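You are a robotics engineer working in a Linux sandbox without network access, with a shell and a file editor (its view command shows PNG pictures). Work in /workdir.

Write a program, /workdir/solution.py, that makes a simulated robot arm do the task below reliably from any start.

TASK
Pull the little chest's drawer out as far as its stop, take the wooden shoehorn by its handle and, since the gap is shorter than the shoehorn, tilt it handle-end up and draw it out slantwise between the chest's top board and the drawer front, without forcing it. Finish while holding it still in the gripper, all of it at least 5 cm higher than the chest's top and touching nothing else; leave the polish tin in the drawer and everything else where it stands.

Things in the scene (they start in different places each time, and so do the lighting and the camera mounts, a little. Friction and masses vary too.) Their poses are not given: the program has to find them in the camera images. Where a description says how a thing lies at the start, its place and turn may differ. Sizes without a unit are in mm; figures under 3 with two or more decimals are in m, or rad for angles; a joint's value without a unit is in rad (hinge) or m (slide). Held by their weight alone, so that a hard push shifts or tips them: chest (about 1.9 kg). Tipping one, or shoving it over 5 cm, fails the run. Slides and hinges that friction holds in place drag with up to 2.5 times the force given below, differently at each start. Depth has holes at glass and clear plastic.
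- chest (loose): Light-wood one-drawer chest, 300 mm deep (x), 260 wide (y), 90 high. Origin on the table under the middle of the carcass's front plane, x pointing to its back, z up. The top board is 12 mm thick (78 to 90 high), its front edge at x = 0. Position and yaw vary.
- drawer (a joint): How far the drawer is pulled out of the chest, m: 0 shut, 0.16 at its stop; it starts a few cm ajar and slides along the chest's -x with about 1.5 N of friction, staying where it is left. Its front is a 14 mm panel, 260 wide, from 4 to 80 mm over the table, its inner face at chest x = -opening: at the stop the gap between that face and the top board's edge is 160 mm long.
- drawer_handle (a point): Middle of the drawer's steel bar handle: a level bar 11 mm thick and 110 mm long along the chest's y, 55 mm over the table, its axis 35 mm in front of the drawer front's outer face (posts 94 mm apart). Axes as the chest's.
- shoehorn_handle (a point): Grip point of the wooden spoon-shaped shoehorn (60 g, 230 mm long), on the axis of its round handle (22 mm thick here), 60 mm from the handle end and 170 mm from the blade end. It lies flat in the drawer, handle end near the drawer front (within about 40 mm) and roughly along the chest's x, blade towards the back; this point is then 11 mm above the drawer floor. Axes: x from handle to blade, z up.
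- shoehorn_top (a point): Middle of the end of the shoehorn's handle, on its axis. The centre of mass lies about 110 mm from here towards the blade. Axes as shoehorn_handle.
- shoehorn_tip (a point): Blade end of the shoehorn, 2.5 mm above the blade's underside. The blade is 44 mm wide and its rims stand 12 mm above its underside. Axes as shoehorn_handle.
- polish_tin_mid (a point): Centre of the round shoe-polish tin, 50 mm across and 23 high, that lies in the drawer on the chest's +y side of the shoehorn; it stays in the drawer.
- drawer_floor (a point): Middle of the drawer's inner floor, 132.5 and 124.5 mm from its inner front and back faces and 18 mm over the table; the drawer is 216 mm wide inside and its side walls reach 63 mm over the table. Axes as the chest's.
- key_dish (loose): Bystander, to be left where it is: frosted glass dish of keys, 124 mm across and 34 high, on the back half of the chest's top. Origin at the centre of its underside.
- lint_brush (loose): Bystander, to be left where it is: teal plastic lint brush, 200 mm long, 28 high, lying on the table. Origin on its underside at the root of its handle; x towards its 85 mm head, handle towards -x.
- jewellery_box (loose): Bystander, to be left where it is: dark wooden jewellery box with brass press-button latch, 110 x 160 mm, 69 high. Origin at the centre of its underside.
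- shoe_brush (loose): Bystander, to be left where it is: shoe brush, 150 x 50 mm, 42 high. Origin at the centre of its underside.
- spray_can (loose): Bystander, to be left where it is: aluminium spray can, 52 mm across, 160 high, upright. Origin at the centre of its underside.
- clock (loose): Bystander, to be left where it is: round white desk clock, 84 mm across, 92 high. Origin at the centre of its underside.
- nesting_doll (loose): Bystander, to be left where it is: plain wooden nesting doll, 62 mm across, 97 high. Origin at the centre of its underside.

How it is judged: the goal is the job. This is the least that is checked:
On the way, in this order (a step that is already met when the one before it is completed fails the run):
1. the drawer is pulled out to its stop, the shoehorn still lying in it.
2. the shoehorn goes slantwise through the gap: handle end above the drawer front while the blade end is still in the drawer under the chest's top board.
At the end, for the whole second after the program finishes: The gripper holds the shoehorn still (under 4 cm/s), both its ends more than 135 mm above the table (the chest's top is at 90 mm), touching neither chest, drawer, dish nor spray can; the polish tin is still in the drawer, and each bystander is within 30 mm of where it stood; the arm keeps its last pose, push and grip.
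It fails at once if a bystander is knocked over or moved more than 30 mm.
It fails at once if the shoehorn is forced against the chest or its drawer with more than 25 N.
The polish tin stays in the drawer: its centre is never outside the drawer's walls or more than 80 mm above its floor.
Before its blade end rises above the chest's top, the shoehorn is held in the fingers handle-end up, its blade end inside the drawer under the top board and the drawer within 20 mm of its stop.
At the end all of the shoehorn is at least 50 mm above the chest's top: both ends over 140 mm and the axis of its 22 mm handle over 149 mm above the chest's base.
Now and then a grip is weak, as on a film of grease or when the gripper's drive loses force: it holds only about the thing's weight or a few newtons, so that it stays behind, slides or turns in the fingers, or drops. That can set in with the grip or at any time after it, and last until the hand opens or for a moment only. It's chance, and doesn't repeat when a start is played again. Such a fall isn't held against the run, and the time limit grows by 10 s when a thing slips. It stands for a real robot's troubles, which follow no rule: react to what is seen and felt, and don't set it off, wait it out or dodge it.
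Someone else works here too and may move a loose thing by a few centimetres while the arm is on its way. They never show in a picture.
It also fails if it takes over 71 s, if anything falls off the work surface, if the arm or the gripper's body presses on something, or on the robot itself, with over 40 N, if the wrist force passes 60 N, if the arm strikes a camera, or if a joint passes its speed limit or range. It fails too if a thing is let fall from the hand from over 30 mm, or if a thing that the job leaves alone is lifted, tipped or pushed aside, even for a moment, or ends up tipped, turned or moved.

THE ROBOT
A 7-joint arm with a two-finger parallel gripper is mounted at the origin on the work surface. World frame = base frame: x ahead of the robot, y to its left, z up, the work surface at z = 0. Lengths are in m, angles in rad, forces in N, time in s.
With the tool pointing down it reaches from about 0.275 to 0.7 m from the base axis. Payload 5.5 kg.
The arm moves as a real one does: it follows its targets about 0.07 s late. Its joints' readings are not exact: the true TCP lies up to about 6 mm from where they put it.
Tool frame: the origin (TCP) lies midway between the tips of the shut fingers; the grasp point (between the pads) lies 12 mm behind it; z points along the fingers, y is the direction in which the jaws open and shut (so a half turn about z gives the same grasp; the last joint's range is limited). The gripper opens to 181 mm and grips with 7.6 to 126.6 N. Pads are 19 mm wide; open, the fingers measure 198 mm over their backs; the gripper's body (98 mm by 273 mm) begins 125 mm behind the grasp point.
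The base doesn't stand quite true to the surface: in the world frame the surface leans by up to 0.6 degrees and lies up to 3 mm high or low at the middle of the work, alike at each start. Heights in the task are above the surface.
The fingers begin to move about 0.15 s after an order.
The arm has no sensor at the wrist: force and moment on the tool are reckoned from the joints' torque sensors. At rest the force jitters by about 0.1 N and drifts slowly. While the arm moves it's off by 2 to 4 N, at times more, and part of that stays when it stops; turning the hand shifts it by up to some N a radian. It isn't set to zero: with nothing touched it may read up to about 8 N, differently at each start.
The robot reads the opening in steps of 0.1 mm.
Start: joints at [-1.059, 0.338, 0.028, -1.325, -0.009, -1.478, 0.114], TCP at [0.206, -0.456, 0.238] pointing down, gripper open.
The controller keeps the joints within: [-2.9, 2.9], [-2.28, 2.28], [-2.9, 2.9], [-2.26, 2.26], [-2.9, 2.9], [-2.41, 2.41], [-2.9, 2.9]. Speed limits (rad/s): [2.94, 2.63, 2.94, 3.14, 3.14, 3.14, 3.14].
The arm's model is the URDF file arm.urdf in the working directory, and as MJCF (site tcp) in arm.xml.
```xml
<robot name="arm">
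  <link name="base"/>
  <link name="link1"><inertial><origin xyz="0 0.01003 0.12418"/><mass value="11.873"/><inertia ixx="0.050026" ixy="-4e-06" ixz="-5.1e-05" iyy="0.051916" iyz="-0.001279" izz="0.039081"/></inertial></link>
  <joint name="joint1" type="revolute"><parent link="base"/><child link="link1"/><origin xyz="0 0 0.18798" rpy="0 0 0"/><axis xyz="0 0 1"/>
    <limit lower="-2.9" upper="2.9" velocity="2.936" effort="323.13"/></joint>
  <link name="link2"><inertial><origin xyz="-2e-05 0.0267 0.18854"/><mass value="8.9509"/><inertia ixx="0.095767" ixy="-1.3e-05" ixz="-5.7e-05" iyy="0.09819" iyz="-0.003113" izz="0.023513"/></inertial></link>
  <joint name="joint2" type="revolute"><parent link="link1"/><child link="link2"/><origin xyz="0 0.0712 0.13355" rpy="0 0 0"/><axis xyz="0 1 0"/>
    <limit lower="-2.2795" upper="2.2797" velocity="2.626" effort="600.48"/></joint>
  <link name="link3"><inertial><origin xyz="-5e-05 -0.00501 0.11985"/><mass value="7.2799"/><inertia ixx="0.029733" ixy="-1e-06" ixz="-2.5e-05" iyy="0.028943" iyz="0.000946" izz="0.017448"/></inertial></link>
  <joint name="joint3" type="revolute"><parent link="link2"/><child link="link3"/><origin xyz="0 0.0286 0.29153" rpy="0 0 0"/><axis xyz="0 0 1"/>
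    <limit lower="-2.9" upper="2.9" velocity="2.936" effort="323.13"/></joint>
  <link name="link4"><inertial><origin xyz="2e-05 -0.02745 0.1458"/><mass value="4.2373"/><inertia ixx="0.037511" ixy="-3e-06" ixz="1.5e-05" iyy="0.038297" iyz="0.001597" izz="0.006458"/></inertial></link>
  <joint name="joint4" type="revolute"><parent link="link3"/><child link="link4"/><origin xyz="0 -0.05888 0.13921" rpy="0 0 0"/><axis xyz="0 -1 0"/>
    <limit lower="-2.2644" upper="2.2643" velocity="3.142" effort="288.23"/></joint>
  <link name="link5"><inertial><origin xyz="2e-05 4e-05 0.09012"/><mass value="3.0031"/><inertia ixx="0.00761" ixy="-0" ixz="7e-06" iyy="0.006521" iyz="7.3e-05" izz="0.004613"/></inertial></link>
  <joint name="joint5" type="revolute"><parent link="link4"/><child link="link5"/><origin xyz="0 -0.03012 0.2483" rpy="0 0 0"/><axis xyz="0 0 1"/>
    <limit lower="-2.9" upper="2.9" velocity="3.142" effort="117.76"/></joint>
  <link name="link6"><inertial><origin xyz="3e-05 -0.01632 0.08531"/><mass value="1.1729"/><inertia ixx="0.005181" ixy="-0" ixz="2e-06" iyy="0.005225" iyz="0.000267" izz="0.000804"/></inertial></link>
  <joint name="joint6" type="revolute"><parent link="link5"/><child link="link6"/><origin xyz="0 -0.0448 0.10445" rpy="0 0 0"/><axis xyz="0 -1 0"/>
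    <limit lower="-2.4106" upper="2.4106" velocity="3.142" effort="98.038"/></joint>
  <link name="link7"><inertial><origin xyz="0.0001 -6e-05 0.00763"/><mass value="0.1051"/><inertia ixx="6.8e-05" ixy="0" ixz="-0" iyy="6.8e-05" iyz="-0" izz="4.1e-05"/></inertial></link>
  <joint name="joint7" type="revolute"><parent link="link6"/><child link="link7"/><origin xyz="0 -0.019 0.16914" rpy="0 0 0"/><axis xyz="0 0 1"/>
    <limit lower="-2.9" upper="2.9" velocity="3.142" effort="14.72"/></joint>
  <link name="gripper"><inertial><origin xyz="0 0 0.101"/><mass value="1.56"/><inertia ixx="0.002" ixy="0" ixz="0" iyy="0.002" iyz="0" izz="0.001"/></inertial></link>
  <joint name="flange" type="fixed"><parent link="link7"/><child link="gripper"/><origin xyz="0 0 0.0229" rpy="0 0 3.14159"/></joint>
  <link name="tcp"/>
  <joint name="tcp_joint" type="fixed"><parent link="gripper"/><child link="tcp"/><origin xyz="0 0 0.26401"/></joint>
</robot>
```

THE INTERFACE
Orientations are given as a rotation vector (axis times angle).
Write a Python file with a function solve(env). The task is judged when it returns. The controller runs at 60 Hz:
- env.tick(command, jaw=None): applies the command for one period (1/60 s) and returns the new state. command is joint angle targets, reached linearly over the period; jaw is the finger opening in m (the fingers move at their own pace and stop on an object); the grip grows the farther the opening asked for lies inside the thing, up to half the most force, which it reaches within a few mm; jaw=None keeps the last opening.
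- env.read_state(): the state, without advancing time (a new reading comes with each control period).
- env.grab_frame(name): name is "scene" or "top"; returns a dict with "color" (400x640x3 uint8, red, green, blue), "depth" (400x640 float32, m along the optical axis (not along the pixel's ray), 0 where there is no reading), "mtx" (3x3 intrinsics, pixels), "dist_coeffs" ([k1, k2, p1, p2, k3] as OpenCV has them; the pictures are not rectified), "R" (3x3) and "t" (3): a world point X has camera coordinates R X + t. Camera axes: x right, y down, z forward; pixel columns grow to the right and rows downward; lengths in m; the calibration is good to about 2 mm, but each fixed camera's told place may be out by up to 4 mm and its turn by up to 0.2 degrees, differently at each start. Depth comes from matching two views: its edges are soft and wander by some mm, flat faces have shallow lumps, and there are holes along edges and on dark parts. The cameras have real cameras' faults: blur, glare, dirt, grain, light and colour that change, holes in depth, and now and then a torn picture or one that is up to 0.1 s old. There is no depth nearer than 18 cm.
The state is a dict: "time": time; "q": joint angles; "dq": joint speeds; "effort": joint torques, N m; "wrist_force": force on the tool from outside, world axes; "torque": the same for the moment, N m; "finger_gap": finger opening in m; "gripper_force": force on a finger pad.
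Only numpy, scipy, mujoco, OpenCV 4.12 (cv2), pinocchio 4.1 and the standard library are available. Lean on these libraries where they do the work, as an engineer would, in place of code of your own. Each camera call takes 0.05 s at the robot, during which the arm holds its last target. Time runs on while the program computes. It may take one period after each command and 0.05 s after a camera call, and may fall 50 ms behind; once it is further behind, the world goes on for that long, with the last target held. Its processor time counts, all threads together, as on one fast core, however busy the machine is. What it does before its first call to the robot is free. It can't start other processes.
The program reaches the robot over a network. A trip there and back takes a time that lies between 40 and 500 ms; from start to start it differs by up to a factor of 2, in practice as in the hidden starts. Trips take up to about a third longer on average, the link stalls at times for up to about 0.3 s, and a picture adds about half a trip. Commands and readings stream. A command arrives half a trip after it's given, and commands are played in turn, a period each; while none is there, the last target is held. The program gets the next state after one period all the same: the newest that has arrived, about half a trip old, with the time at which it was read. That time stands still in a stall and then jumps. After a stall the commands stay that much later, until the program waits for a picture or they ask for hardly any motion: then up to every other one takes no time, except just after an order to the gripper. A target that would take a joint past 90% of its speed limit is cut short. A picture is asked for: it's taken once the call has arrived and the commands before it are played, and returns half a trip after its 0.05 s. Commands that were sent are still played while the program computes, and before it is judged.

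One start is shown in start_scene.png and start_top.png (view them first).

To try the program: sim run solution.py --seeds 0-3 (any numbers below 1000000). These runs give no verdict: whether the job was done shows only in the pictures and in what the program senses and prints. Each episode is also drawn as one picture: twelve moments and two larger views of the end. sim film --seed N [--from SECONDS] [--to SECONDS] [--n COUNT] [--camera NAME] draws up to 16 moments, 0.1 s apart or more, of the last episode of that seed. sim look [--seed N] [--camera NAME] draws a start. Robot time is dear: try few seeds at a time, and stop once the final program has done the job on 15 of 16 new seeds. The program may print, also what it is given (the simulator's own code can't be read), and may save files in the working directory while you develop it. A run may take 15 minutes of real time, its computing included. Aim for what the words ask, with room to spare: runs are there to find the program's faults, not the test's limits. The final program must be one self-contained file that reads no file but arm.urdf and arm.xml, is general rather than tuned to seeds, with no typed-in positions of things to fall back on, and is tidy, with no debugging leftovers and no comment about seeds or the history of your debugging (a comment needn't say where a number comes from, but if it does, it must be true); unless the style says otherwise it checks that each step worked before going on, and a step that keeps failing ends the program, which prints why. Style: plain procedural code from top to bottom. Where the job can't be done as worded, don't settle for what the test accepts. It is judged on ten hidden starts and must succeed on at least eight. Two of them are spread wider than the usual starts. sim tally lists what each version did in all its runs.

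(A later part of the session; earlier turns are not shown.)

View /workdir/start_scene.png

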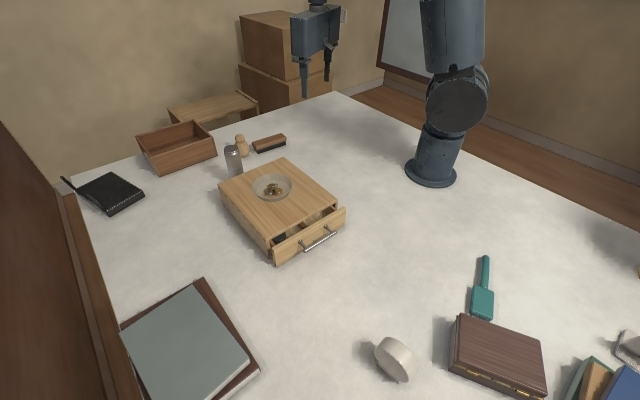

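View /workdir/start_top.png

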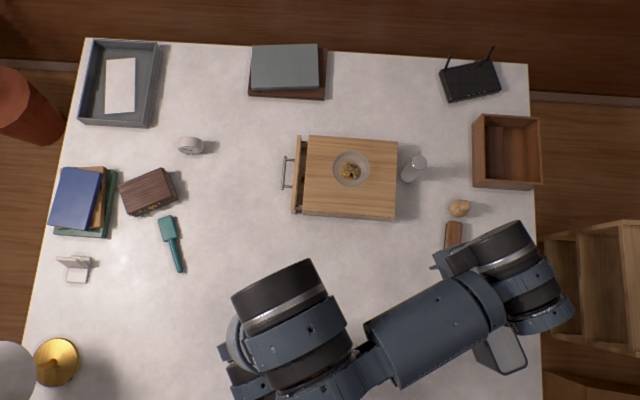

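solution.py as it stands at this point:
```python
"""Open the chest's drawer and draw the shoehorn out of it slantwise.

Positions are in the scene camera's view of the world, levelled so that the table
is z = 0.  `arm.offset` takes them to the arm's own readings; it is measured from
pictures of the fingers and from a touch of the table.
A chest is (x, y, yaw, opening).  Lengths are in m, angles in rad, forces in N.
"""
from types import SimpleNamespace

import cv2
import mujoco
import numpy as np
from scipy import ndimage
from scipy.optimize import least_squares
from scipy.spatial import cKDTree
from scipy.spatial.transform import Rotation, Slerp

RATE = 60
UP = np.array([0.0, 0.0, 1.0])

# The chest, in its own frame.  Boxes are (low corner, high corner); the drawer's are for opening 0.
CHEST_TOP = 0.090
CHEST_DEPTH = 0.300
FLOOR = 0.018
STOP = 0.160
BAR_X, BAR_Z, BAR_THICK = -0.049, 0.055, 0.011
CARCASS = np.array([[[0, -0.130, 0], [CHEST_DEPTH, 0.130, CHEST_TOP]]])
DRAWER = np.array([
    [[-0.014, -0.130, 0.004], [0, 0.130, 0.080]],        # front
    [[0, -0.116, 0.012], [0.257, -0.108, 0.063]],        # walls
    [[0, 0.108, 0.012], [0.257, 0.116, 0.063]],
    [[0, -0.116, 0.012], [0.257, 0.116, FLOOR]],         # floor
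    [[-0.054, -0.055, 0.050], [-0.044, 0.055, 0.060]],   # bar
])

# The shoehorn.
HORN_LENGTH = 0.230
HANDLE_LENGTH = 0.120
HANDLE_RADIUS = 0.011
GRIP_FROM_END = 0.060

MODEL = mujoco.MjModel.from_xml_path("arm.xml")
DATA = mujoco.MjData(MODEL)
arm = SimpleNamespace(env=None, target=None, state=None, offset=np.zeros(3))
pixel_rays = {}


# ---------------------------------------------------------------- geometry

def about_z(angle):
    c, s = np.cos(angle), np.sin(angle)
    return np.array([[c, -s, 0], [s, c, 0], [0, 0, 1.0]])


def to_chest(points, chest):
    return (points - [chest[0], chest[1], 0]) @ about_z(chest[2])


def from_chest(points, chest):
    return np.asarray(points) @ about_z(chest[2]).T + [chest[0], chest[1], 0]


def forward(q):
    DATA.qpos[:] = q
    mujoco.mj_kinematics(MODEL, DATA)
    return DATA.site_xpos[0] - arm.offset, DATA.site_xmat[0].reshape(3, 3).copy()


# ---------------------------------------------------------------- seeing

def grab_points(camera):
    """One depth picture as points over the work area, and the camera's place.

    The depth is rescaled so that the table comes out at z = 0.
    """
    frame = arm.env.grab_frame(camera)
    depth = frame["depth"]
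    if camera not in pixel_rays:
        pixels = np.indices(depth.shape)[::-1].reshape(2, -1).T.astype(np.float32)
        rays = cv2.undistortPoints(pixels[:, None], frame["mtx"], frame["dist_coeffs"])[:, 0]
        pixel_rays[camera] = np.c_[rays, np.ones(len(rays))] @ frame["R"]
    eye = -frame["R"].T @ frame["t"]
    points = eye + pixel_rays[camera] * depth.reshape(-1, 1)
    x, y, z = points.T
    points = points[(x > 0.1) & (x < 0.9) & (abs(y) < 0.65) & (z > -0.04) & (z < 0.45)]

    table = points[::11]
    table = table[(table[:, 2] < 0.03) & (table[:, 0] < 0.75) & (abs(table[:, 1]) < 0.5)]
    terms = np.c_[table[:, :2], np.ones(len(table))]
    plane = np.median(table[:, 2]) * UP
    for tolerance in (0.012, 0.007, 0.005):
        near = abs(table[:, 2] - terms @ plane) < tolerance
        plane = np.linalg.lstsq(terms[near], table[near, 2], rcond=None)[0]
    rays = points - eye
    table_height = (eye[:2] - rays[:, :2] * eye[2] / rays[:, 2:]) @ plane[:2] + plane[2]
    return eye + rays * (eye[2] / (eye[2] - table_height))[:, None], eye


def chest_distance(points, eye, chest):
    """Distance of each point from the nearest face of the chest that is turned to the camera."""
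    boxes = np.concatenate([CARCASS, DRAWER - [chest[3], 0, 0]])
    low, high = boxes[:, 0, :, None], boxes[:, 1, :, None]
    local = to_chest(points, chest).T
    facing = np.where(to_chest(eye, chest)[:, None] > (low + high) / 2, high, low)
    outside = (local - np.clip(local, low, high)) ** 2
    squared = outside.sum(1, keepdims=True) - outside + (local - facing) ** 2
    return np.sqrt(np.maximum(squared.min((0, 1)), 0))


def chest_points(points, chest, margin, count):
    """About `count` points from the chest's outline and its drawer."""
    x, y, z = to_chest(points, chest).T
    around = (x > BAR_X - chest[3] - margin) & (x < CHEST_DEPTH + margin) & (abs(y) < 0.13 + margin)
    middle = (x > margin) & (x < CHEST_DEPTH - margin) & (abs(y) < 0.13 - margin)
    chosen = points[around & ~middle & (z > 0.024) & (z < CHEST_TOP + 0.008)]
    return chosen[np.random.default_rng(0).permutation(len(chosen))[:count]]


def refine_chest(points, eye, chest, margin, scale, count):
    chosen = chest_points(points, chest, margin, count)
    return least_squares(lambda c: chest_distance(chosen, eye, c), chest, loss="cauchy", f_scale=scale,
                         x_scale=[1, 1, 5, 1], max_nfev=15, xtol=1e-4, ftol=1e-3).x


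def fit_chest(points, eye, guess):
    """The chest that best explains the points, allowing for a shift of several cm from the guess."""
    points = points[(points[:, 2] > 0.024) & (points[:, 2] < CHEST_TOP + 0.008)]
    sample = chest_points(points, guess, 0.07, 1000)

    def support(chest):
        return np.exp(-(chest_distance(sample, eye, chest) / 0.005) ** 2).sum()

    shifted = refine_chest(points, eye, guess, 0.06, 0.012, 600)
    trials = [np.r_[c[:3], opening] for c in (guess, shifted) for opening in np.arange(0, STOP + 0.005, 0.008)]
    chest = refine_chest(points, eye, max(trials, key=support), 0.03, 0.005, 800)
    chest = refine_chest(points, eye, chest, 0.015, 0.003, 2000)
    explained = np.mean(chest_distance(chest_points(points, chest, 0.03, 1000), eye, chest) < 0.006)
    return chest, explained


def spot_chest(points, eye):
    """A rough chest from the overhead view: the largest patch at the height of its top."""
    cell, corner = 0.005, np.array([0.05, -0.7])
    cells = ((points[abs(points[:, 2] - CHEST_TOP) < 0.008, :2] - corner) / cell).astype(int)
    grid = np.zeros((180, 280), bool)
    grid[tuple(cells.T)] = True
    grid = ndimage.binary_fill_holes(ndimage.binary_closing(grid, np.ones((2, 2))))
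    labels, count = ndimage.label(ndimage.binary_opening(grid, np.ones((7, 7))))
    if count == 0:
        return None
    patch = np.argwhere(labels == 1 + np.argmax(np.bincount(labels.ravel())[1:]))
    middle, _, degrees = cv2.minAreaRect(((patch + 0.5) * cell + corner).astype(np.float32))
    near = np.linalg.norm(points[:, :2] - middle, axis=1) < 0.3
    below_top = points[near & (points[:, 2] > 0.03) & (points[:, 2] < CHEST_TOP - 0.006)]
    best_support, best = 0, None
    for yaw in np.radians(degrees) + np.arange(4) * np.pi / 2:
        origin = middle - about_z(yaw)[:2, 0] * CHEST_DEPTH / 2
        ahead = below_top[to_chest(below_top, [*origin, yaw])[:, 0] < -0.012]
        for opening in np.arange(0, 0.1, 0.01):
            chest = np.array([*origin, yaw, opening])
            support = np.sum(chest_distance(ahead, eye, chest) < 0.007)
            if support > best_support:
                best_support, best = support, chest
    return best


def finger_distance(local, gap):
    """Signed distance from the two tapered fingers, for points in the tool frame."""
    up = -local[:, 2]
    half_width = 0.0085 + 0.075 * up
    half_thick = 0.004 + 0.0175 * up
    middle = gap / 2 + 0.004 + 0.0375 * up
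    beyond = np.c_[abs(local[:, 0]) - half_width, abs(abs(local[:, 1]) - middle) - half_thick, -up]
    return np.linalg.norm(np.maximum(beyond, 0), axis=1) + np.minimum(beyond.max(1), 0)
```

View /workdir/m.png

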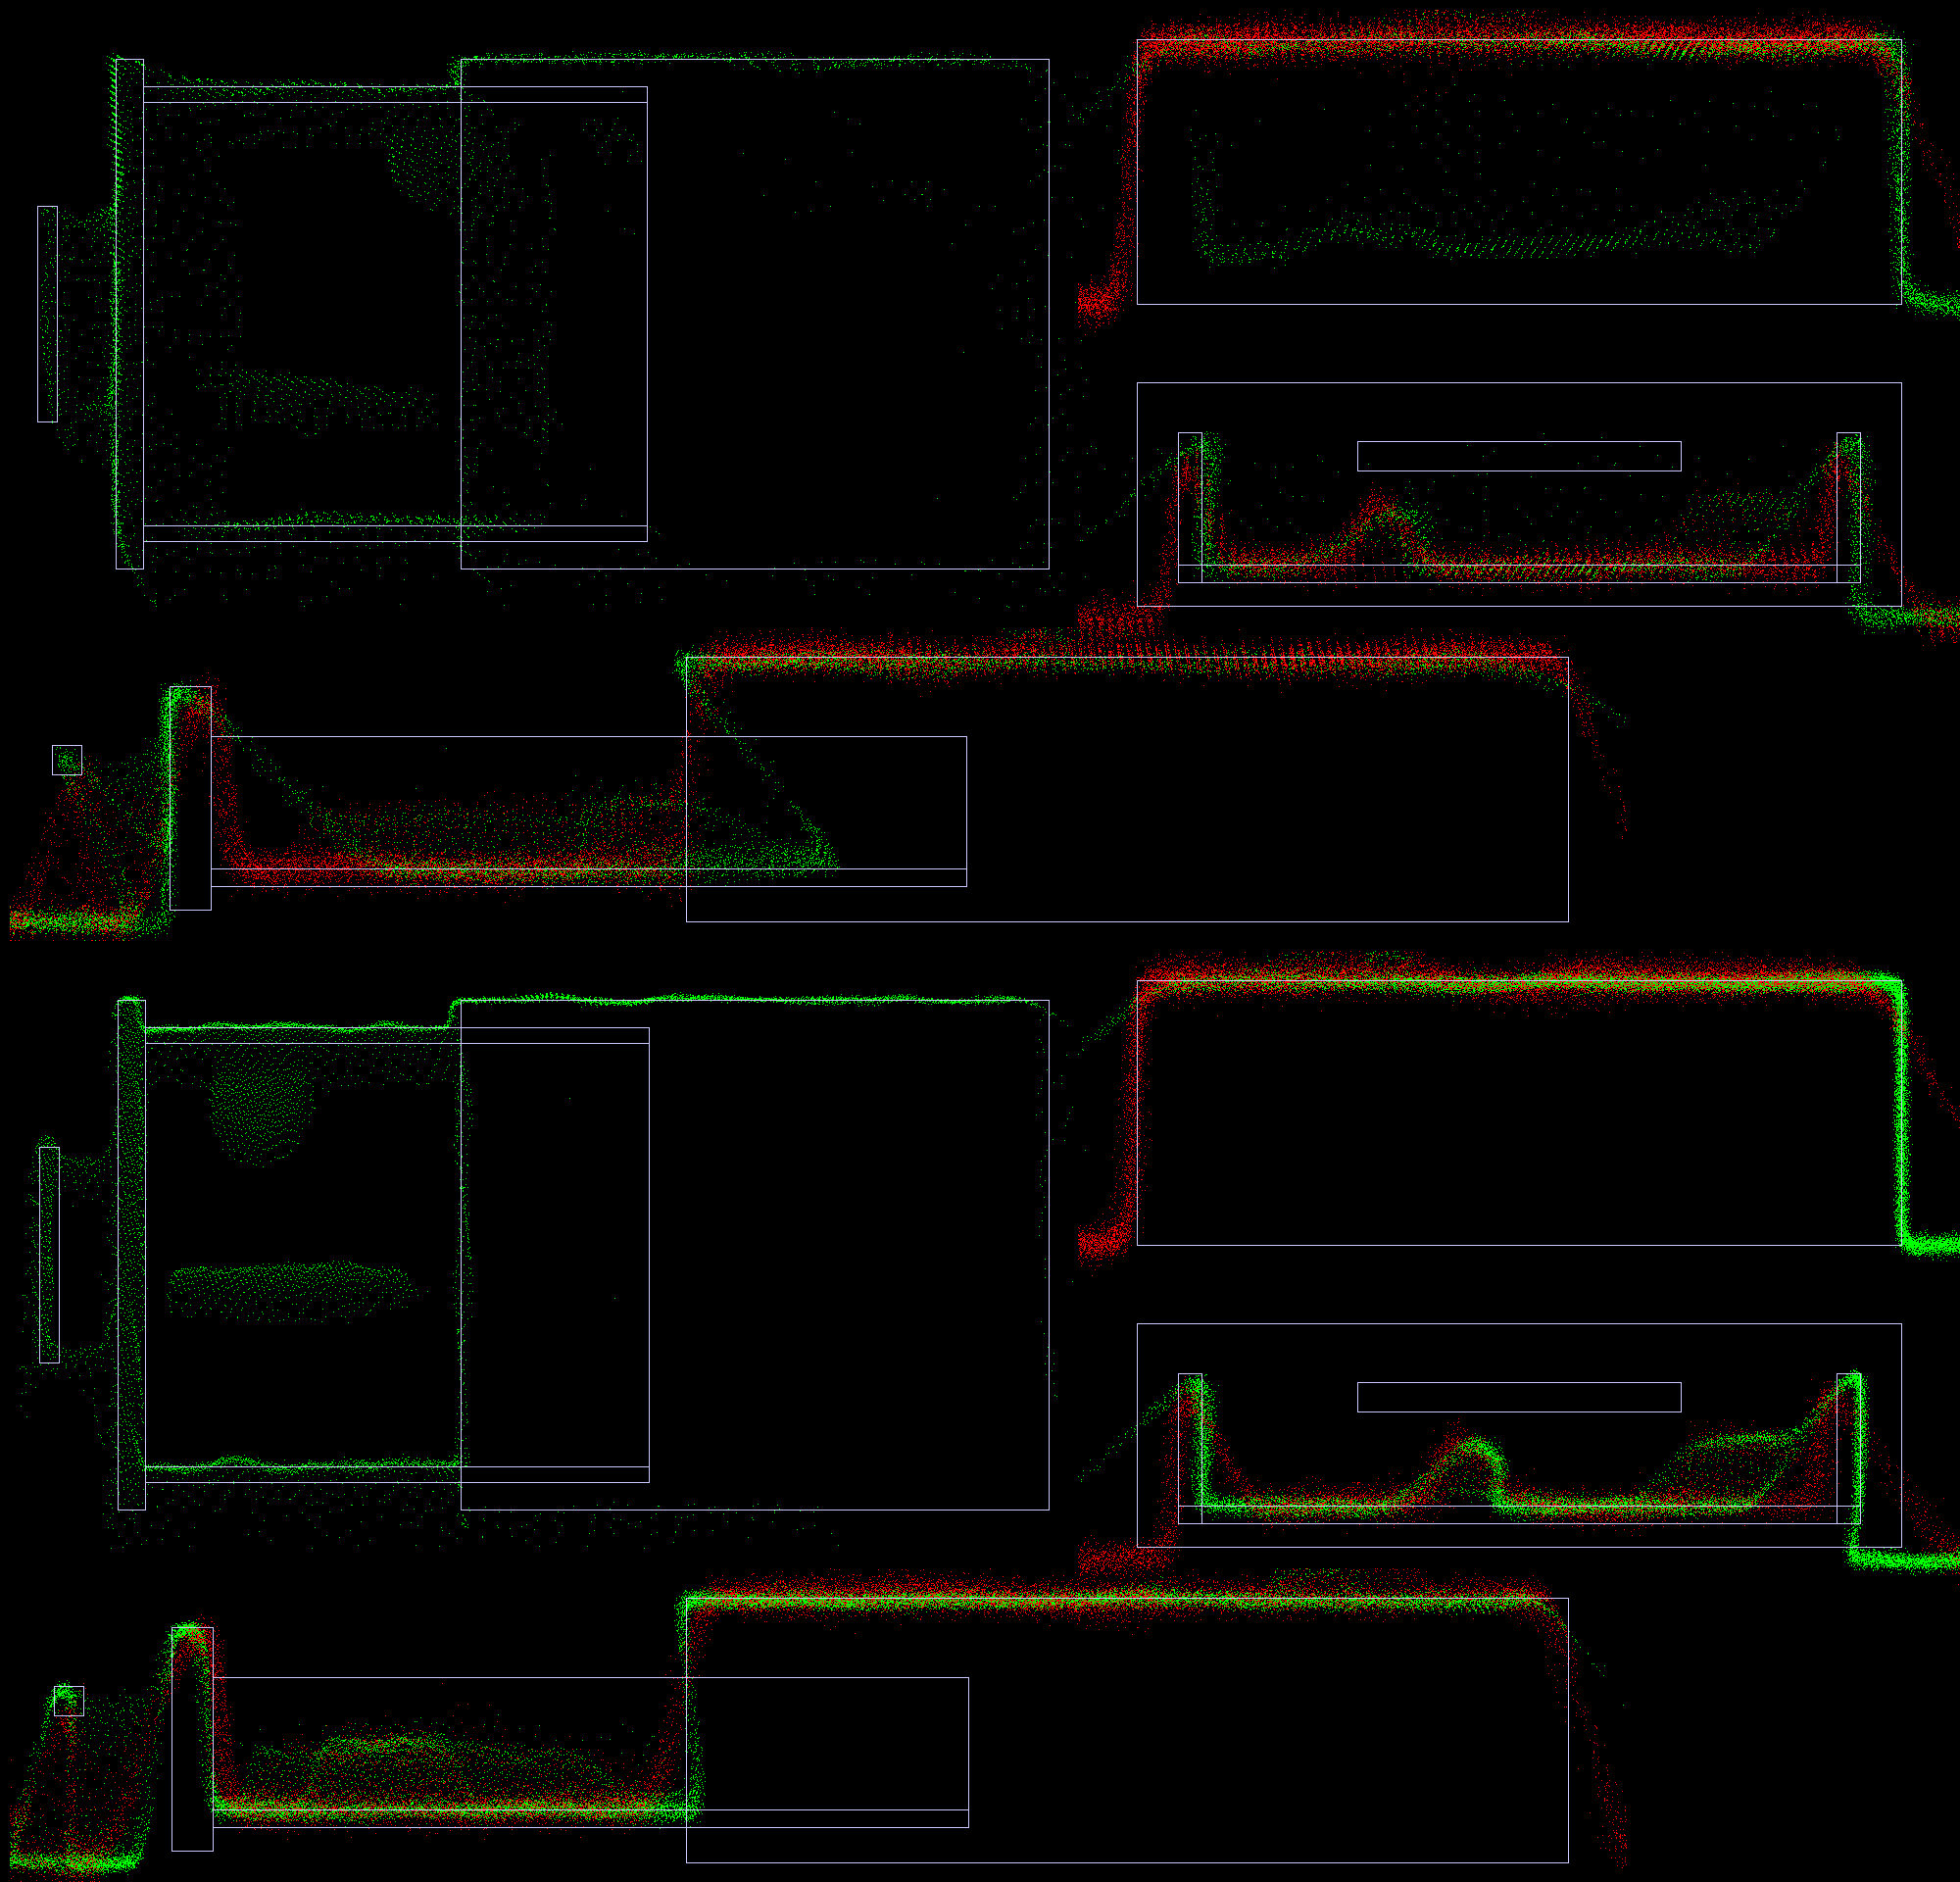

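```bash
cd /workdir; cat > solution.py <<'E'
"""Open the chest's drawer and draw the shoehorn out of it slantwise.

Positions are those the scene camera sees, levelled so that the table is z = 0.
`arm.offset` takes them to the arm's own readings; it is measured from pictures
of the fingers and from a touch of the table.

A chest is (x, y, yaw, opening).  A stance of the shoehorn is (x, z, tilt): where
its gripped point is in the upright plane it lies in, and how far its handle end is
raised.  Lengths are in m, angles in rad, forces in N.
"""
from types import SimpleNamespace

import cv2
import mujoco
import numpy as np
from scipy import ndimage
from scipy.optimize import least_squares
from scipy.spatial import cKDTree
from scipy.spatial.transform import Rotation

RATE = 60
UP = np.array([0.0, 0.0, 1.0])

# The chest, in its own frame.  Boxes are (low corner, high corner); the drawer's are for opening 0.
CHEST_TOP = 0.090
CHEST_DEPTH = 0.300
FLOOR = 0.018
FRONT_TOP = 0.080
DRAWER_LENGTH = 0.257
STOP = 0.160
BAR_X, BAR_Z, BAR_THICK = -0.049, 0.055, 0.011
CARCASS = np.array([
    [[0, -0.130, 0.078], [CHEST_DEPTH, 0.130, CHEST_TOP]],        # top board
    [[0, -0.130, 0], [CHEST_DEPTH, -0.118, CHEST_TOP]],           # sides
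    [[0, 0.118, 0], [CHEST_DEPTH, 0.130, CHEST_TOP]],
])
DRAWER = np.array([
    [[-0.014, -0.130, 0.004], [0, 0.130, FRONT_TOP]],             # front
    [[0, -0.116, 0.012], [DRAWER_LENGTH, -0.108, 0.063]],         # walls
    [[0, 0.108, 0.012], [DRAWER_LENGTH, 0.116, 0.063]],
    [[0, -0.116, 0.012], [DRAWER_LENGTH, 0.116, FLOOR]],          # floor
    [[-0.054, -0.055, 0.050], [-0.044, 0.055, 0.060]],            # bar
])

# The shoehorn.
HORN_LENGTH = 0.230
HANDLE_LENGTH = 0.122
HANDLE_RADIUS = 0.011
GRIP_FROM_END = 0.060
GRIP_TO_TIP = HORN_LENGTH - GRIP_FROM_END

# The hand.
BODY_TOP = 0.263        # from the fingertips to the top face of the gripper's body
GRIP_DEPTH = 0.007      # how far the fingertips reach past the handle's axis
BAR_JAW = 0.029         # opening that goes down over the bar
HOOK_JAW = 0.015        # opening that holds the bar loosely, so that it cannot twist the chest
HOVER = 0.160
FINAL_HEIGHT = 0.185

MODEL = mujoco.MjModel.from_xml_path("arm.xml")
DATA = mujoco.MjData(MODEL)
arm = SimpleNamespace(env=None, target=None, state=None, offset=np.zeros(3))
pixel_rays = {}


def require(condition, reason):
    if not condition:
        raise RuntimeError(reason)


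# ---------------------------------------------------------------- geometry

def about_z(angle):
    c, s = np.cos(angle), np.sin(angle)
    return np.array([[c, -s, 0], [s, c, 0], [0, 0, 1.0]])


def slanted(yaw, tilt):
    """Axes whose x heads along `yaw` and dips by `tilt`."""
    return Rotation.from_euler("ZY", [yaw, tilt]).as_matrix()


def to_chest(points, chest):
    return (points - [chest[0], chest[1], 0]) @ about_z(chest[2])


def from_chest(points, chest):
    return np.asarray(points) @ about_z(chest[2]).T + [chest[0], chest[1], 0]


def forward(q):
    DATA.qpos[:] = q
    mujoco.mj_kinematics(MODEL, DATA)
    return DATA.site_xpos[0] - arm.offset, DATA.site_xmat[0].reshape(3, 3).copy()


def inverse(position, rotation, q):
    """Joint angles near q for a tool pose; the spare third joint stays where it is."""
    q = q.copy()
    jacobian = np.zeros((6, 7))
    for _ in range(60):
        at, turned = forward(q)
        error = np.r_[position - at, Rotation.from_matrix(rotation @ turned.T).as_rotvec()]
        if abs(error).max() < 1e-5:
            break
        mujoco.mj_comPos(MODEL, DATA)
        mujoco.mj_jacSite(MODEL, DATA, jacobian[:3], jacobian[3:], 0)
        jacobian[:, 2] = 0
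        step = jacobian.T @ np.linalg.solve(jacobian @ jacobian.T + 1e-5 * np.eye(6), error)
        q += step / max(1, abs(step).max() / 0.3)
    require(abs(error).max() < 1e-3 and np.all(abs(q) < MODEL.jnt_range[:, 1] - 0.03),
            f"the arm cannot reach {position.round(3)}")
    return q


def hand_rotation(axes, position):
    """The tool pointing down `axes` with its jaws along their y, with the last joint near mid-range."""
    rotation = axes @ np.diag([1.0, -1.0, -1.0])
    q = arm.target.copy()
    q[0], q[6] = np.arctan2(position[1], position[0]), -0.5
    return rotation if forward(q)[1][:, 1] @ rotation[:, 1] > 0 else rotation @ about_z(np.pi)


# ---------------------------------------------------------------- moving

def send(q, jaw=None):
    arm.target = q
    arm.state = arm.env.tick(q, jaw)


def hold(seconds, jaw=None):
    for _ in range(round(seconds * RATE)):
        send(arm.target, jaw)


def eased(seconds):
    u = np.linspace(0, 1, max(2, round(seconds * RATE)) + 1)[1:]
    return u ** 3 * (10 - 15 * u + 6 * u * u)


def move_joints(goal, seconds, jaw=None):
    start = arm.target
    for share in eased(seconds):
        send(start + share * (goal - start), jaw)


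def travel(position, rotation, jaw):
    """A free move, above everything on the table."""
    seed = arm.target.copy()
    here = forward(seed)[0]
    seed[0] += np.arctan2(position[1], position[0]) - np.arctan2(here[1], here[0])
    goal = inverse(position, rotation, seed)
    change = abs(goal - arm.target)
    move_joints(goal, 0.6 + max(change[:4].max() / 0.9, change.max() / 1.8), jaw)


def sweep(pose_at, seconds, trouble=None):
    """Follow pose_at(0..1).  False if `trouble` cut it short."""
    for share in eased(seconds):
        send(inverse(*pose_at(share), arm.target))
        if trouble and trouble():
            return False
    return True


def glide(position, speed, trouble=None):
    """A straight move at the given mean speed, the hand's attitude kept."""
    start, rotation = forward(arm.target)
    seconds = 0.25 + np.linalg.norm(position - start) / speed
    return sweep(lambda share: (start + share * (position - start), rotation), seconds, trouble)


def feel(shift, speed, touched):
    """Creep along `shift` until `touched`; returns where that happened, or None.

    It does not advance while the readings stall, and takes back what it had commanded past the touch.
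    """
    start, rotation = forward(arm.target)
    steps = np.ceil(np.linalg.norm(shift) / speed * RATE)
    step, time = 0, None
    while step < steps + 0.25 * RATE:
        step += arm.state["time"] != time
        time = arm.state["time"]
        send(inverse(start + shift * min(1, step / steps), rotation, arm.target))
        if touched():
            contact = arm.state["q"]
            move_joints(contact, 0.05)
            return forward(contact)[0]
    return None


def pushed_back(limit):
    """A test of whether the force on the hand has changed by `limit` from what it is now."""
    before = arm.state["wrist_force"].copy()
    return lambda: np.linalg.norm(arm.state["wrist_force"] - before) > limit


def bumped():
    """A test of whether the empty fingers have met something."""
    pushed = pushed_back(14)
    return lambda: arm.state["gripper_force"] > 0.5 or pushed()


def rise(height):
    here = forward(arm.target)[0]
    glide(np.r_[here[:2], max(height, here[2])], 0.15)


# ---------------------------------------------------------------- seeing

def grab_points(camera):
    """One depth picture as points over the work area, rescaled so that the table comes out at z = 0.

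    Also returns which of them lie off the blurred depth edges, and the camera's place.
    """
    frame = arm.env.grab_frame(camera)
    depth = frame["depth"]
    if camera not in pixel_rays:
        pixels = np.indices(depth.shape)[::-1].reshape(2, -1).T.astype(np.float32)
        rays = cv2.undistortPoints(pixels[:, None], frame["mtx"], frame["dist_coeffs"])[:, 0]
        pixel_rays[camera] = np.c_[rays, np.ones(len(rays))] @ frame["R"]
    eye = -frame["R"].T @ frame["t"]
    points = eye + pixel_rays[camera] * depth.reshape(-1, 1)
    x, y, z = points.T
    inside = (x > 0.1) & (x < 0.9) & (abs(y) < 0.65) & (z > -0.04) & (z < 0.5)
    points = points[inside]
    cross = cv2.getStructuringElement(cv2.MORPH_CROSS, (3, 3))
    smooth = (cv2.morphologyEx(depth, cv2.MORPH_GRADIENT, cross) < 0.025 * depth).ravel()[inside]

    table = points[::11]
    table = table[(table[:, 2] < 0.03) & (table[:, 0] < 0.75) & (abs(table[:, 1]) < 0.5)]
    terms = np.c_[table[:, :2], np.ones(len(table))]
    plane = np.median(table[:, 2]) * UP
    for tolerance in (0.012, 0.007, 0.005):
        near = abs(table[:, 2] - terms @ plane) < tolerance
        plane = np.linalg.lstsq(terms[near], table[near, 2], rcond=None)[0]
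    rays = points - eye
    table_height = (eye[:2] - rays[:, :2] * eye[2] / rays[:, 2:]) @ plane[:2] + plane[2]
    points = eye + rays * (eye[2] / (eye[2] - table_height))[:, None]
    raised = points[:, 2] > 0.008
    return points[raised], smooth[raised], eye


def look(camera="scene", pictures=2):
    """What stands on the table, from several pictures taken with the arm at rest."""
    hold(0.15)
    points, smooth, eyes = zip(*(grab_points(camera) for _ in range(pictures)))
    points = np.concatenate(points)
    hold(1 / RATE)
    return SimpleNamespace(points=points, surfaces=points[np.concatenate(smooth)], eye=eyes[0], pictures=pictures)


def some(points, count):
    return points[np.random.default_rng(0).permutation(len(points))[:count]]


def chest_distance(points, eye, chest):
    """Distance of each point from the nearest face of the chest that is turned to the camera."""
    boxes = np.concatenate([CARCASS, DRAWER - [chest[3], 0, 0]])
    low, high = boxes[:, 0, :, None], boxes[:, 1, :, None]
    local = to_chest(points, chest).T
    facing = np.where(to_chest(eye, chest)[:, None] > (low + high) / 2, high, low)
    outside = (local - np.clip(local, low, high)) ** 2
    squared = outside.sum(1, keepdims=True) - outside + (local - facing) ** 2
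    return np.sqrt(np.maximum(squared.min((0, 1)), 0))


def chest_points(view, chest, margin, count):
    """Up to `count` points from the chest's outline and its drawer."""
    x, y, z = to_chest(view.surfaces, chest).T
    around = (x > BAR_X - chest[3] - margin) & (x < CHEST_DEPTH + margin) & (abs(y) < 0.13 + margin)
    middle = (x > margin) & (x < CHEST_DEPTH - margin) & (abs(y) < 0.13 - margin)
    return some(view.surfaces[around & ~middle & (z < CHEST_TOP + 0.008)], count)


def refine_chest(view, chest, margin, scale, count):
    points = chest_points(view, chest, margin, count)
    require(len(points) > 200, "the chest is not in sight")
    return least_squares(lambda c: chest_distance(points, view.eye, c), chest, loss="cauchy", f_scale=scale,
                         x_scale=[1, 1, 5, 1], max_nfev=15, xtol=1e-4, ftol=1e-3).x


def fit_chest(view, guess):
    """The chest that best explains the view; chest and drawer may each be some cm off the guess."""
    sample = chest_points(view, guess, 0.08, 800)

    def support(chest):
        return np.exp(-(chest_distance(sample, view.eye, chest) / 0.006) ** 2).sum()

    chest = max(guess, refine_chest(view, guess, 0.06, 0.012, 500), key=support)
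    for _ in range(2):
        ahead, aside, _ = about_z(chest[2]).T
        shifts = np.linspace(-0.06, 0.06, 21)
        chest = max((chest + np.r_[aside[:2] * shift, 0, 0] for shift in shifts), key=support)
        chest = max((chest + np.r_[ahead[:2] * shift, 0, shift] for shift in shifts), key=support)
        chest = max((np.r_[chest[:3], opening] for opening in np.linspace(0, STOP, 21)), key=support)
        chest = refine_chest(view, chest, 0.03, 0.005, 600)
    chest = refine_chest(view, chest, 0.012, 0.003, 2000)
    explained = np.mean(chest_distance(chest_points(view, chest, 0.03, 1000), view.eye, chest) < 0.006)
    require(explained > 0.55, "what is seen does not match the chest")
    return chest


def spot_chest(view):
    """A rough chest from the overhead view: the largest patch at the height of its top."""
    points = view.points
    cell, corner = 0.005, np.array([0.05, -0.7])
    cells = ((points[abs(points[:, 2] - CHEST_TOP) < 0.008, :2] - corner) / cell).astype(int)
    grid = np.zeros((180, 280), bool)
    grid[tuple(cells.T)] = True
    grid = ndimage.binary_fill_holes(ndimage.binary_closing(grid, np.ones((2, 2))))
    labels, count = ndimage.label(ndimage.binary_opening(grid, np.ones((7, 7))))
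    require(count > 0, "no chest is seen from above")
    patch = np.argwhere(labels == 1 + np.argmax(np.bincount(labels.ravel())[1:]))
    middle, _, degrees = cv2.minAreaRect(((patch + 0.5) * cell + corner).astype(np.float32))
    near = np.linalg.norm(points[:, :2] - middle, axis=1) < 0.3
    lower = points[near & (points[:, 2] > 0.03) & (points[:, 2] < CHEST_TOP - 0.006)]

    def drawer_support(chest):
        ahead = lower[to_chest(lower, chest)[:, 0] < -0.015]
        return np.sum(chest_distance(ahead, view.eye, chest) < 0.007)

    return max((np.r_[middle - about_z(yaw)[:2, 0] * CHEST_DEPTH / 2, yaw, opening]
                for yaw in np.radians(degrees) + np.arange(4) * np.pi / 2
                for opening in np.arange(0, 0.1, 0.01)), key=drawer_support)


def finger_distance(local, gap):
    """Signed distance from the two tapered fingers, for points in the tool frame."""
    up = -local[:, 2]
    half_width = 0.0085 + 0.075 * up
    half_thick = 0.004 + 0.0175 * up
    middle = gap / 2 + 0.004 + 0.0375 * up
    beyond = np.c_[abs(local[:, 0]) - half_width, abs(abs(local[:, 1]) - middle) - half_thick, -up]
    return np.linalg.norm(np.maximum(beyond, 0), axis=1) + np.minimum(beyond.max(1), 0)


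def align_hand(view):
    """Correct the level part of arm.offset by where the empty fingers are seen, if enough of them is."""
    position, rotation = forward(arm.state["q"])
    gap = arm.state["finger_gap"]
    local = (view.points - position) @ rotation
    local = local[(local[:, 2] < -0.005) & (local[:, 2] > -0.095) & (finger_distance(local, gap) < 0.016)]
    if len(local) < 120 * view.pictures:
        return
    eye = (view.eye - position) @ rotation
    fits = [least_squares(lambda s: finger_distance(local - [*s, 0], gap), start, loss="cauchy", f_scale=0.002)
            for start in np.outer([-0.008, 0, 0.008], eye[:2] / np.linalg.norm(eye[:2]))[:1]]
    arm.offset[:2] -= (rotation @ [*fits[0].x, 0])[:2]


def level_hand(view):
    """Set the upright part of arm.offset roughly, by the height at which the gripper's top is seen."""
    position, rotation = forward(arm.state["q"])
    x, y, z = ((view.surfaces - position) @ rotation).T
    top = z[(abs(x) < 0.018) & (abs(y) > 0.05) & (abs(y) < 0.12) & (abs(z + BODY_TOP) < 0.02)]
    require(len(top) > 30, "the gripper is not in sight")
    arm.offset[2] += np.median(top) + BODY_TOP


def off_axis(points, origin, direction):
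    """Each point's distance along a line and from it."""
    relative = points - origin
    along = relative @ direction
    return along, np.linalg.norm(relative - along[:, None] * direction, axis=1)


def longest_run(along):
    """The two ends of the longest unbroken stretch of the values."""
    along = np.sort(along)
    run = max(np.split(along, np.flatnonzero(np.diff(along) > 0.012) + 1), key=len)
    return np.percentile(run, [1, 99])


def find_shoehorn(view, chest, bystanders):
    """The resting shoehorn's grip point, heading and tilt, or None: the best rod among the unexplained points."""
    points = view.surfaces
    x, y, z = to_chest(points, chest).T
    points = points[(x > -0.45) & (x < 0.07) & (abs(y) < 0.3) & (z < HOVER - 0.015)]
    points = points[chest_distance(points, view.eye, chest) > 0.008]
    points = some(points[bystanders.query(points, distance_upper_bound=0.01)[0] > 0.01], 2500)
    if len(points) < 60:
        return None

    def rod_support(line):
        along, across = off_axis(points, *line)
        across = across[abs(along) < HANDLE_LENGTH / 2]
        return np.sum(across < 0.011) - 1.5 * np.sum((across > 0.018) & (across < 0.035))

    first, second = points[np.random.default_rng(0).integers(len(points), size=(2, 6000))]
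    span = np.linalg.norm(second - first, axis=1)
    lines = [((first[i] + second[i]) / 2, (second[i] - first[i]) / span[i])
             for i in np.flatnonzero((span > 0.05) & (span < HANDLE_LENGTH))[:400]]
    if not lines:
        return None
    middle, axis = max(lines, key=rod_support)
    for _ in range(3):
        along, across = off_axis(points, middle, axis)
        rod = points[(across < 0.014) & (abs(along) < 0.07)]
        middle = rod.mean(0)
        axis = np.linalg.svd(rod - middle, full_matrices=False)[2][0]
    axis *= np.sign(axis @ (about_z(chest[2])[:, 0] - UP))
    along, across = off_axis(points, middle, axis)
    near_end, far_end = longest_run(along[across < 0.014])
    if far_end - near_end < 0.07:
        return None

    # The points lie on the side of the handle that faces the camera.
    facing = np.cross(axis, np.cross(view.eye - middle, axis))
    middle = middle - 0.007 * facing / np.linalg.norm(facing)
    yaw, tilt = np.arctan2(axis[1], axis[0]), -np.arcsin(axis[2])
    x, y, z = to_chest(middle, chest)
    in_drawer = -chest[3] < x < 0 and abs(y) < 0.108
    ground = FLOOR if in_drawer else 0
    if abs(tilt) < 0.12 and z < ground + HANDLE_RADIUS + 0.008:
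        tilt, middle[2] = 0, ground + HANDLE_RADIUS
        axis = slanted(yaw, 0)[:, 0]
        if in_drawer:
            # The drawer's front may hide the handle's end, and its length confines it.
            to_front = (-chest[3] - x) / np.cos(yaw - chest[2])
            near_end = np.clip(min(near_end, far_end - HANDLE_LENGTH), to_front, to_front + 0.04)
    return middle + (near_end + GRIP_FROM_END) * axis, yaw, tilt


def see_blade(view, chest, grip, yaw):
    """Tilt of the held shoehorn and the length from the fingers to its tip, or None if it is not there."""
    points = view.points[np.linalg.norm(view.points - grip, axis=1) < HORN_LENGTH + 0.02]
    points = points[chest_distance(points, view.eye, chest) > 0.007]
    local = (points - grip) @ about_z(yaw)
    local = local[(abs(local[:, 1]) < 0.024) & (np.linalg.norm(local, axis=1) > 0.03)] * [1, 0, 1]

    def on_line(tilt):
        along, across = off_axis(local, np.zeros(3), slanted(0, tilt)[:, 0])
        return along[(along > 0) & (across < 0.012)]

    def support(tilt):
        return np.sqrt(np.histogram(on_line(tilt), 14, (0.03, GRIP_TO_TIP))[0]).sum()

    tilt = max(np.arange(-0.3, 1.7, 0.02), key=support)
    if support(tilt) < 20 * np.sqrt(view.pictures):
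        return None
    return tilt, longest_run(on_line(tilt))[1]


# ---------------------------------------------------------------- the drawer

def touch_table(chest):
    """Find the table's height by touch, where the drawer will be once it is open."""
    def spot(height):
        return from_chest([BAR_X - chest[3] - 0.065, 0, height], chest)

    travel(spot(FINAL_HEIGHT), hand_rotation(about_z(chest[2] + np.pi / 2), spot(0)), BAR_JAW)
    glide(spot(0.11), 0.15)
    view = look()
    chest = fit_chest(view, chest)
    align_hand(view)
    level_hand(view)
    glide(spot(0.11), 0.15)
    require(glide(spot(0.014), 0.12, bumped()), "something is in the way in front of the drawer")
    contact = feel(-0.008 * UP, 0.01, bumped())
    if contact is None:
        contact = feel(-0.014 * UP, 0.003, bumped())
    require(contact is not None, "the table was not felt where it is seen")
    arm.offset[2] += contact[2]
    rise(0.105)
    return chest


def hook_bar(chest):
    """Lower the fingers either side of the bar and close them loosely round it."""
    def over_bar(height):
        return from_chest([BAR_X - chest[3], 0, height], chest)

    for _ in range(5):
        travel(over_bar(0.105), hand_rotation(about_z(chest[2] + np.pi / 2), over_bar(0)), BAR_JAW)
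        view = look()
        chest = fit_chest(view, chest)
        align_hand(view)
        if np.linalg.norm(forward(arm.target)[0] - over_bar(0.105)) > 0.015:
            continue
        glide(over_bar(0.09), 0.06)
        if feel((BAR_Z - 0.012 - 0.09) * UP, 0.03, bumped()) is None:
            hold(0.3, HOOK_JAW)
            return chest
        rise(0.105)
    raise RuntimeError("the fingers do not get round the drawer's handle")


def pull_to_stop(chest):
    """Pull until the pad that draws the bar feels more than the drawer's drag, then let go."""
    outward = -about_z(chest[2])[:, 0]
    slack = (HOOK_JAW - BAR_THICK) / 2
    drag = []

    def overloaded():
        drag.append(arm.state["gripper_force"])
        return drag[-1] > 6

    def stopped():
        pulling = [force for force in drag if force > 0.3]
        return arm.state["gripper_force"] > (np.median(pulling) if pulling else 2) + 0.35

    if glide(forward(arm.target)[0] + outward * max(0, STOP - chest[3] + slack - 0.007), 0.07, overloaded):
        feel(outward * 0.016, 0.007, stopped)
    hold(0.1)
    glide(forward(arm.target)[0] - outward * (slack + 0.0005), 0.03)
    hold(0.3, HOOK_JAW + 0.005)
    glide(forward(arm.target)[0] + 0.045 * UP, 0.08)
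    rise(HOVER)
    return np.r_[chest[:3], STOP]


def clutter(chest):
    """A search tree of what stands about the chest, so that it is not taken for the shoehorn later."""
    view = look(pictures=1)
    x, y, _ = to_chest(view.points, chest).T
    return cKDTree(view.points[(x < -0.15) | (x > 0) | (abs(y) > 0.15)])


# ---------------------------------------------------------------- the shoehorn

def survey(chest, bystanders):
    """From above the open drawer: the chest and the shoehorn (or None)."""
    for back in (0.10, 0.22):
        above = from_chest([-back, -0.03, HOVER], chest)
        travel(above, hand_rotation(about_z(chest[2]), above), 0.048)
        view = look(pictures=3)
        chest = fit_chest(view, chest)
        align_hand(view)
        horn = find_shoehorn(view, chest, bystanders)
        if horn:
            break
    return chest, horn, view


def gripping():
    return 0.016 < arm.state["finger_gap"] < 0.028 and arm.state["gripper_force"] > 15


def let_go():
    hold(0.5, 0.036)
    position, rotation = forward(arm.target)
    glide(position - 0.04 * rotation[:, 2], 0.08)
    rise(HOVER)


def grasp(horn, view):
    """Take the handle square to its axis.  False, with the hand up again, if that fails."""
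    grip, yaw, tilt = horn
    axes = slanted(yaw, tilt)
    x, y, z = ((view.surfaces - grip) @ axes).T
    beside = np.sort(abs(y[(abs(x) < 0.016) & (abs(y) > 0.024) & (z > 0) & (z < 0.07)]))
    room = beside[10] if len(beside) > 10 else 0.1
    jaw = np.clip(2 * (room - 0.016), 0.032, 0.048)

    normal = axes[:, 2]
    above = grip + normal * (max(0.105, grip[2] + 0.045) - grip[2]) / normal[2]
    travel(above, hand_rotation(axes, grip), jaw)
    if not glide(grip + 0.02 * normal, 0.07, bumped()):
        rise(HOVER)
        return False
    contact = feel(-(0.02 + GRIP_DEPTH) * normal, 0.022, bumped())
    if contact is not None:
        if (contact - grip) @ normal > -0.002:
            rise(HOVER)
            return False
        glide(contact + 0.0015 * normal, 0.02)
    for _ in range(round(1.2 * RATE)):
        send(arm.target, 0.008)
        if arm.state["gripper_force"] > 40:
            break
    hold(0.1)
    if not gripping():
        let_go()
        return False
    return True


def tip_stance(x, z, tilt):
    """The stance that puts the underside of the blade's end at (x, z)."""
    c, s = np.cos(tilt), np.sin(tilt)
    return np.array([x - GRIP_TO_TIP * c + HANDLE_RADIUS * s, z + GRIP_TO_TIP * s + HANDLE_RADIUS * c, tilt])


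def way_out(start, in_drawer):
    """Stances from where the shoehorn rests to where it ends up, and how many lead out of the gap.

    The handle rises past the drawer's front; the blade is drawn out just over the floor until it
    clears the top board; then it is swung level and carried over the board, which would catch it.
    """
    tip_x = start[0] + GRIP_TO_TIP * np.cos(start[2])
    if not in_drawer:
        return [np.array([start[0], 0.14, 0]), np.array([start[0], FINAL_HEIGHT, 0])], 0
    drawn = [tip_stance(-0.03, FLOOR + 0.015, max(0.56, start[2]))]
    if tip_x > -0.02:
        x = min(tip_x - 0.003, 0.074)
        drawn.insert(0, tip_stance(x, FLOOR + 0.008, max(np.interp(x, [-0.03, 0.074], [0.56, 0.32]), start[2])))
    level = [tip_stance(x, z - HANDLE_RADIUS, 0) for x, z in ((-0.03, 0.13), (0.035, 0.142), (0.045, FINAL_HEIGHT))]
    return drawn + level, len(drawn)


def draw_out(horn, chest):
    """Carry the gripped shoehorn out.  If it slips, set it down, let go and return False."""
    _, yaw, tilt = horn
    position, rotation = forward(arm.target)
    grip = position - GRIP_DEPTH * rotation[:, 2]
    hand_axes = slanted(yaw, tilt).T @ rotation
    heading = about_z(yaw)[:, 0]
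    # The plane's x is counted from where it crosses the top board's edge, or the nearest edge of a skewed blade.
    x, y, _ = to_chest(grip, chest)
    skew = np.arctan2(np.sin(yaw - chest[2]), np.cos(yaw - chest[2]))
    along = (x + 0.02 * abs(np.sin(skew))) / max(np.cos(skew), 0.5)
    origin = grip * [1, 1, 0] - along * heading
    tip = to_chest(grip + GRIP_TO_TIP * slanted(yaw, tilt)[:, 0], chest)
    in_drawer = tip[0] > -0.06 and abs(tip[1]) < 0.12 and tip[2] < 0.065
    stance = np.array([along, grip[2], tilt])

    def grip_at(stance):
        return origin + stance[0] * heading + stance[1] * UP

    def carry(goal, trouble):
        start = stance.copy()

        def pose_at(share):
            stance[:] = start + share * (goal - start)
            axes = slanted(yaw, stance[2])
            return grip_at(stance) - GRIP_DEPTH * axes[:, 2], axes @ hand_axes

        change = abs(goal - start)
        return sweep(pose_at, 0.35 + max(np.hypot(*change[:2]) / 0.11, change[2] / 0.55), trouble)

    def slip_seen():
        """How far the shoehorn has turned and slid in the fingers, or None if it sits as it was taken."""
        for pictures in (1, 2):
            blade = see_blade(look(pictures=pictures), chest, grip_at(stance), yaw)
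            if blade and abs(blade[0] - stance[2]) < 0.14 and blade[1] < GRIP_TO_TIP + 0.018:
                return None
        return (blade[0] - stance[2], max(0, blade[1] - GRIP_TO_TIP)) if blade else (0, 0)

    path, in_gap = way_out(stance, in_drawer)
    passed = [stance.copy()]
    slip = None
    for index, goal in enumerate(path):
        forced = pushed_back(16)
        arrived = carry(goal, lambda: forced() or not gripping())
        if arrived and index >= in_gap:
            slip = slip_seen()
        if slip or not arrived or not gripping():
            break
        passed.append(goal)
    else:
        return True

    print("the shoehorn slipped or met resistance: setting it down to take it again")
    if arm.state["finger_gap"] > 0.014:
        turned, slid = slip or slip_seen() or (0, 0)
        reach, dip = GRIP_TO_TIP + slid, stance[2] + turned
        if in_drawer and stance[0] + reach * np.cos(dip) > 0.01 and stance[1] - reach * np.sin(dip) > 0.08:
            # The blade is over the top board: lay the shoehorn across the gap.
            back = [np.array([0.04 - reach, 0.097, 0])]
        else:
            back = [[x - slid * np.cos(tilt), z + slid * np.sin(tilt), max(0, tilt - turned)]
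                    for x, z, tilt in reversed(passed)]
        for goal in back:
            forced = pushed_back(14)
            if not carry(np.array(goal), lambda: forced() or arm.state["finger_gap"] < 0.014):
                break
    let_go()
    return False


# ---------------------------------------------------------------- the job

def do_job():
    chest = spot_chest(look("top"))
    chest = fit_chest(look(), chest)
    bystanders = clutter(chest)
    chest = touch_table(chest)

    pulls = takes = 0
    horn = view = None
    while True:
        if chest[3] < STOP - 0.006 or pulls == 0:
            pulls += 1
            require(pulls <= 3, "the drawer does not come out to its stop")
            chest = pull_to_stop(hook_bar(chest))
        else:
            takes += 1
            require(horn, "the shoehorn is not to be seen")
            require(takes <= 5, "the shoehorn cannot be got out in a firm grip")
            if grasp(horn, view) and draw_out(horn, chest):
                return
        chest, horn, view = survey(chest, bystanders)


def solve(env):
    arm.env, arm.state = env, env.read_state()
    arm.target, arm.offset = np.array(arm.state["q"]), np.zeros(3)
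    pixel_rays.clear()
    try:
        do_job()
        print("done: the shoehorn is out and held")
    except RuntimeError as reason:
        print("stopped:", reason)
E
cat > t1.py <<'E'
import pickle,glob,time,numpy as np
from types import SimpleNamespace as N
import solution as S
from solution import *
np.set_printoptions(precision=4,suppress=True,linewidth=200)
def vw(*fs):
    it=iter(fs); S.arm.env=N(grab_frame=lambda n:next(it),tick=lambda q,j:fs[-1].get('state')); return look(fs[0]['name'],len(fs))
if __name__=='__main__':
  rng=np.random.default_rng(0)
  for fn in sorted(glob.glob('data/exp*.pkl')+glob.glob('data/start*.pkl')):
    S.pixel_rays.clear(); d=pickle.load(open(fn,'rb')); fr=d[1] if 'exp' in fn else d; print(fn)
    c=spot_chest(vw(fr[0])); print('spot',c); by=None
    for f in fr:
        if f['name']=='top': continue
        v=vw(f)
        if f.get('tag')=='stop': c[3]=.16
        t=time.time(); c=fit_chest(v,c); t=time.time()-t
        if by is None: 
            S.arm.env.grab_frame=lambda n:f; by=clutter(c)
        for k in range(8):
                a=rng.uniform(0,6.3); c2=fit_chest(v,c+[.05*np.cos(a),.05*np.sin(a),rng.uniform(-.15,.15),0]); 
                if abs(c2-c)[[0,1,3]].max()>.003: print('   bad',c2)
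        print(f['name'].ljust(5),f.get('tag','').ljust(5),c,'%.3f'%t,end=' ')
        if f.get('tag') in('high','hover','out','over'):
            S.arm.offset[:]=0; align_hand(v)
            try: level_hand(v)
            except RuntimeError: pass
            print('off',S.arm.offset*1e3, S.arm.offset@about_z(c[2])*1e3,end='')
        if f.get('tag') in('park','out','over'):
            t=time.time();h=find_shoehorn(v,c,by); print(' horn',h and (to_chest(h[0],c),round((h[1]-c[2]+3.1416)%6.2832-3.1416,3),h[2]),'%.2f'%(time.time()-t),end='')
        print()
E
OMP_NUM_THREADS=1 python3 t1.py
```

```text
data/exp_4743.pkl
spot [ 0.4741 -0.14    4.588   0.04  ]
scene       [ 0.4689 -0.1336  4.5923  0.0338] 0.157 
scene high  [ 0.4699 -0.134   4.588   0.0343] 0.132 off [-3.0445 -4.4382  0.    ] [ 4.7816 -2.4705  0.    ]
scene high  [ 0.4696 -0.1336  4.5941  0.0339] 0.176 off [-2.4306 -4.8136  0.    ] [ 5.0668 -1.8455  0.    ]
Traceback (most recent call last):
  File "/workdir/t1.py", line 21, in <module>
    a=rng.uniform(0,6.3); c2=fit_chest(v,c+[.05*np.cos(a),.05*np.sin(a),rng.uniform(-.15,.15),0]);
                             ~~~~~~~~~^^^^^^^^^^^^^^^^^^^^^^^^^^^^^^^^^^^^^^^^^^^^^^^^^^^^^^^^^^^
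  File "/workdir/solution.py", line 300, in fit_chest
    require(explained > 0.55, "what is seen does not match the chest")
    ~~~~~~~^^^^^^^^^^^^^^^^^^^^^^^^^^^^^^^^^^^^^^^^^^^^^^^^^^^^^^^^^^^
  File "/workdir/solution.py", line 68, in require
    raise RuntimeError(reason)
RuntimeError: what is seen does not match the chest
```

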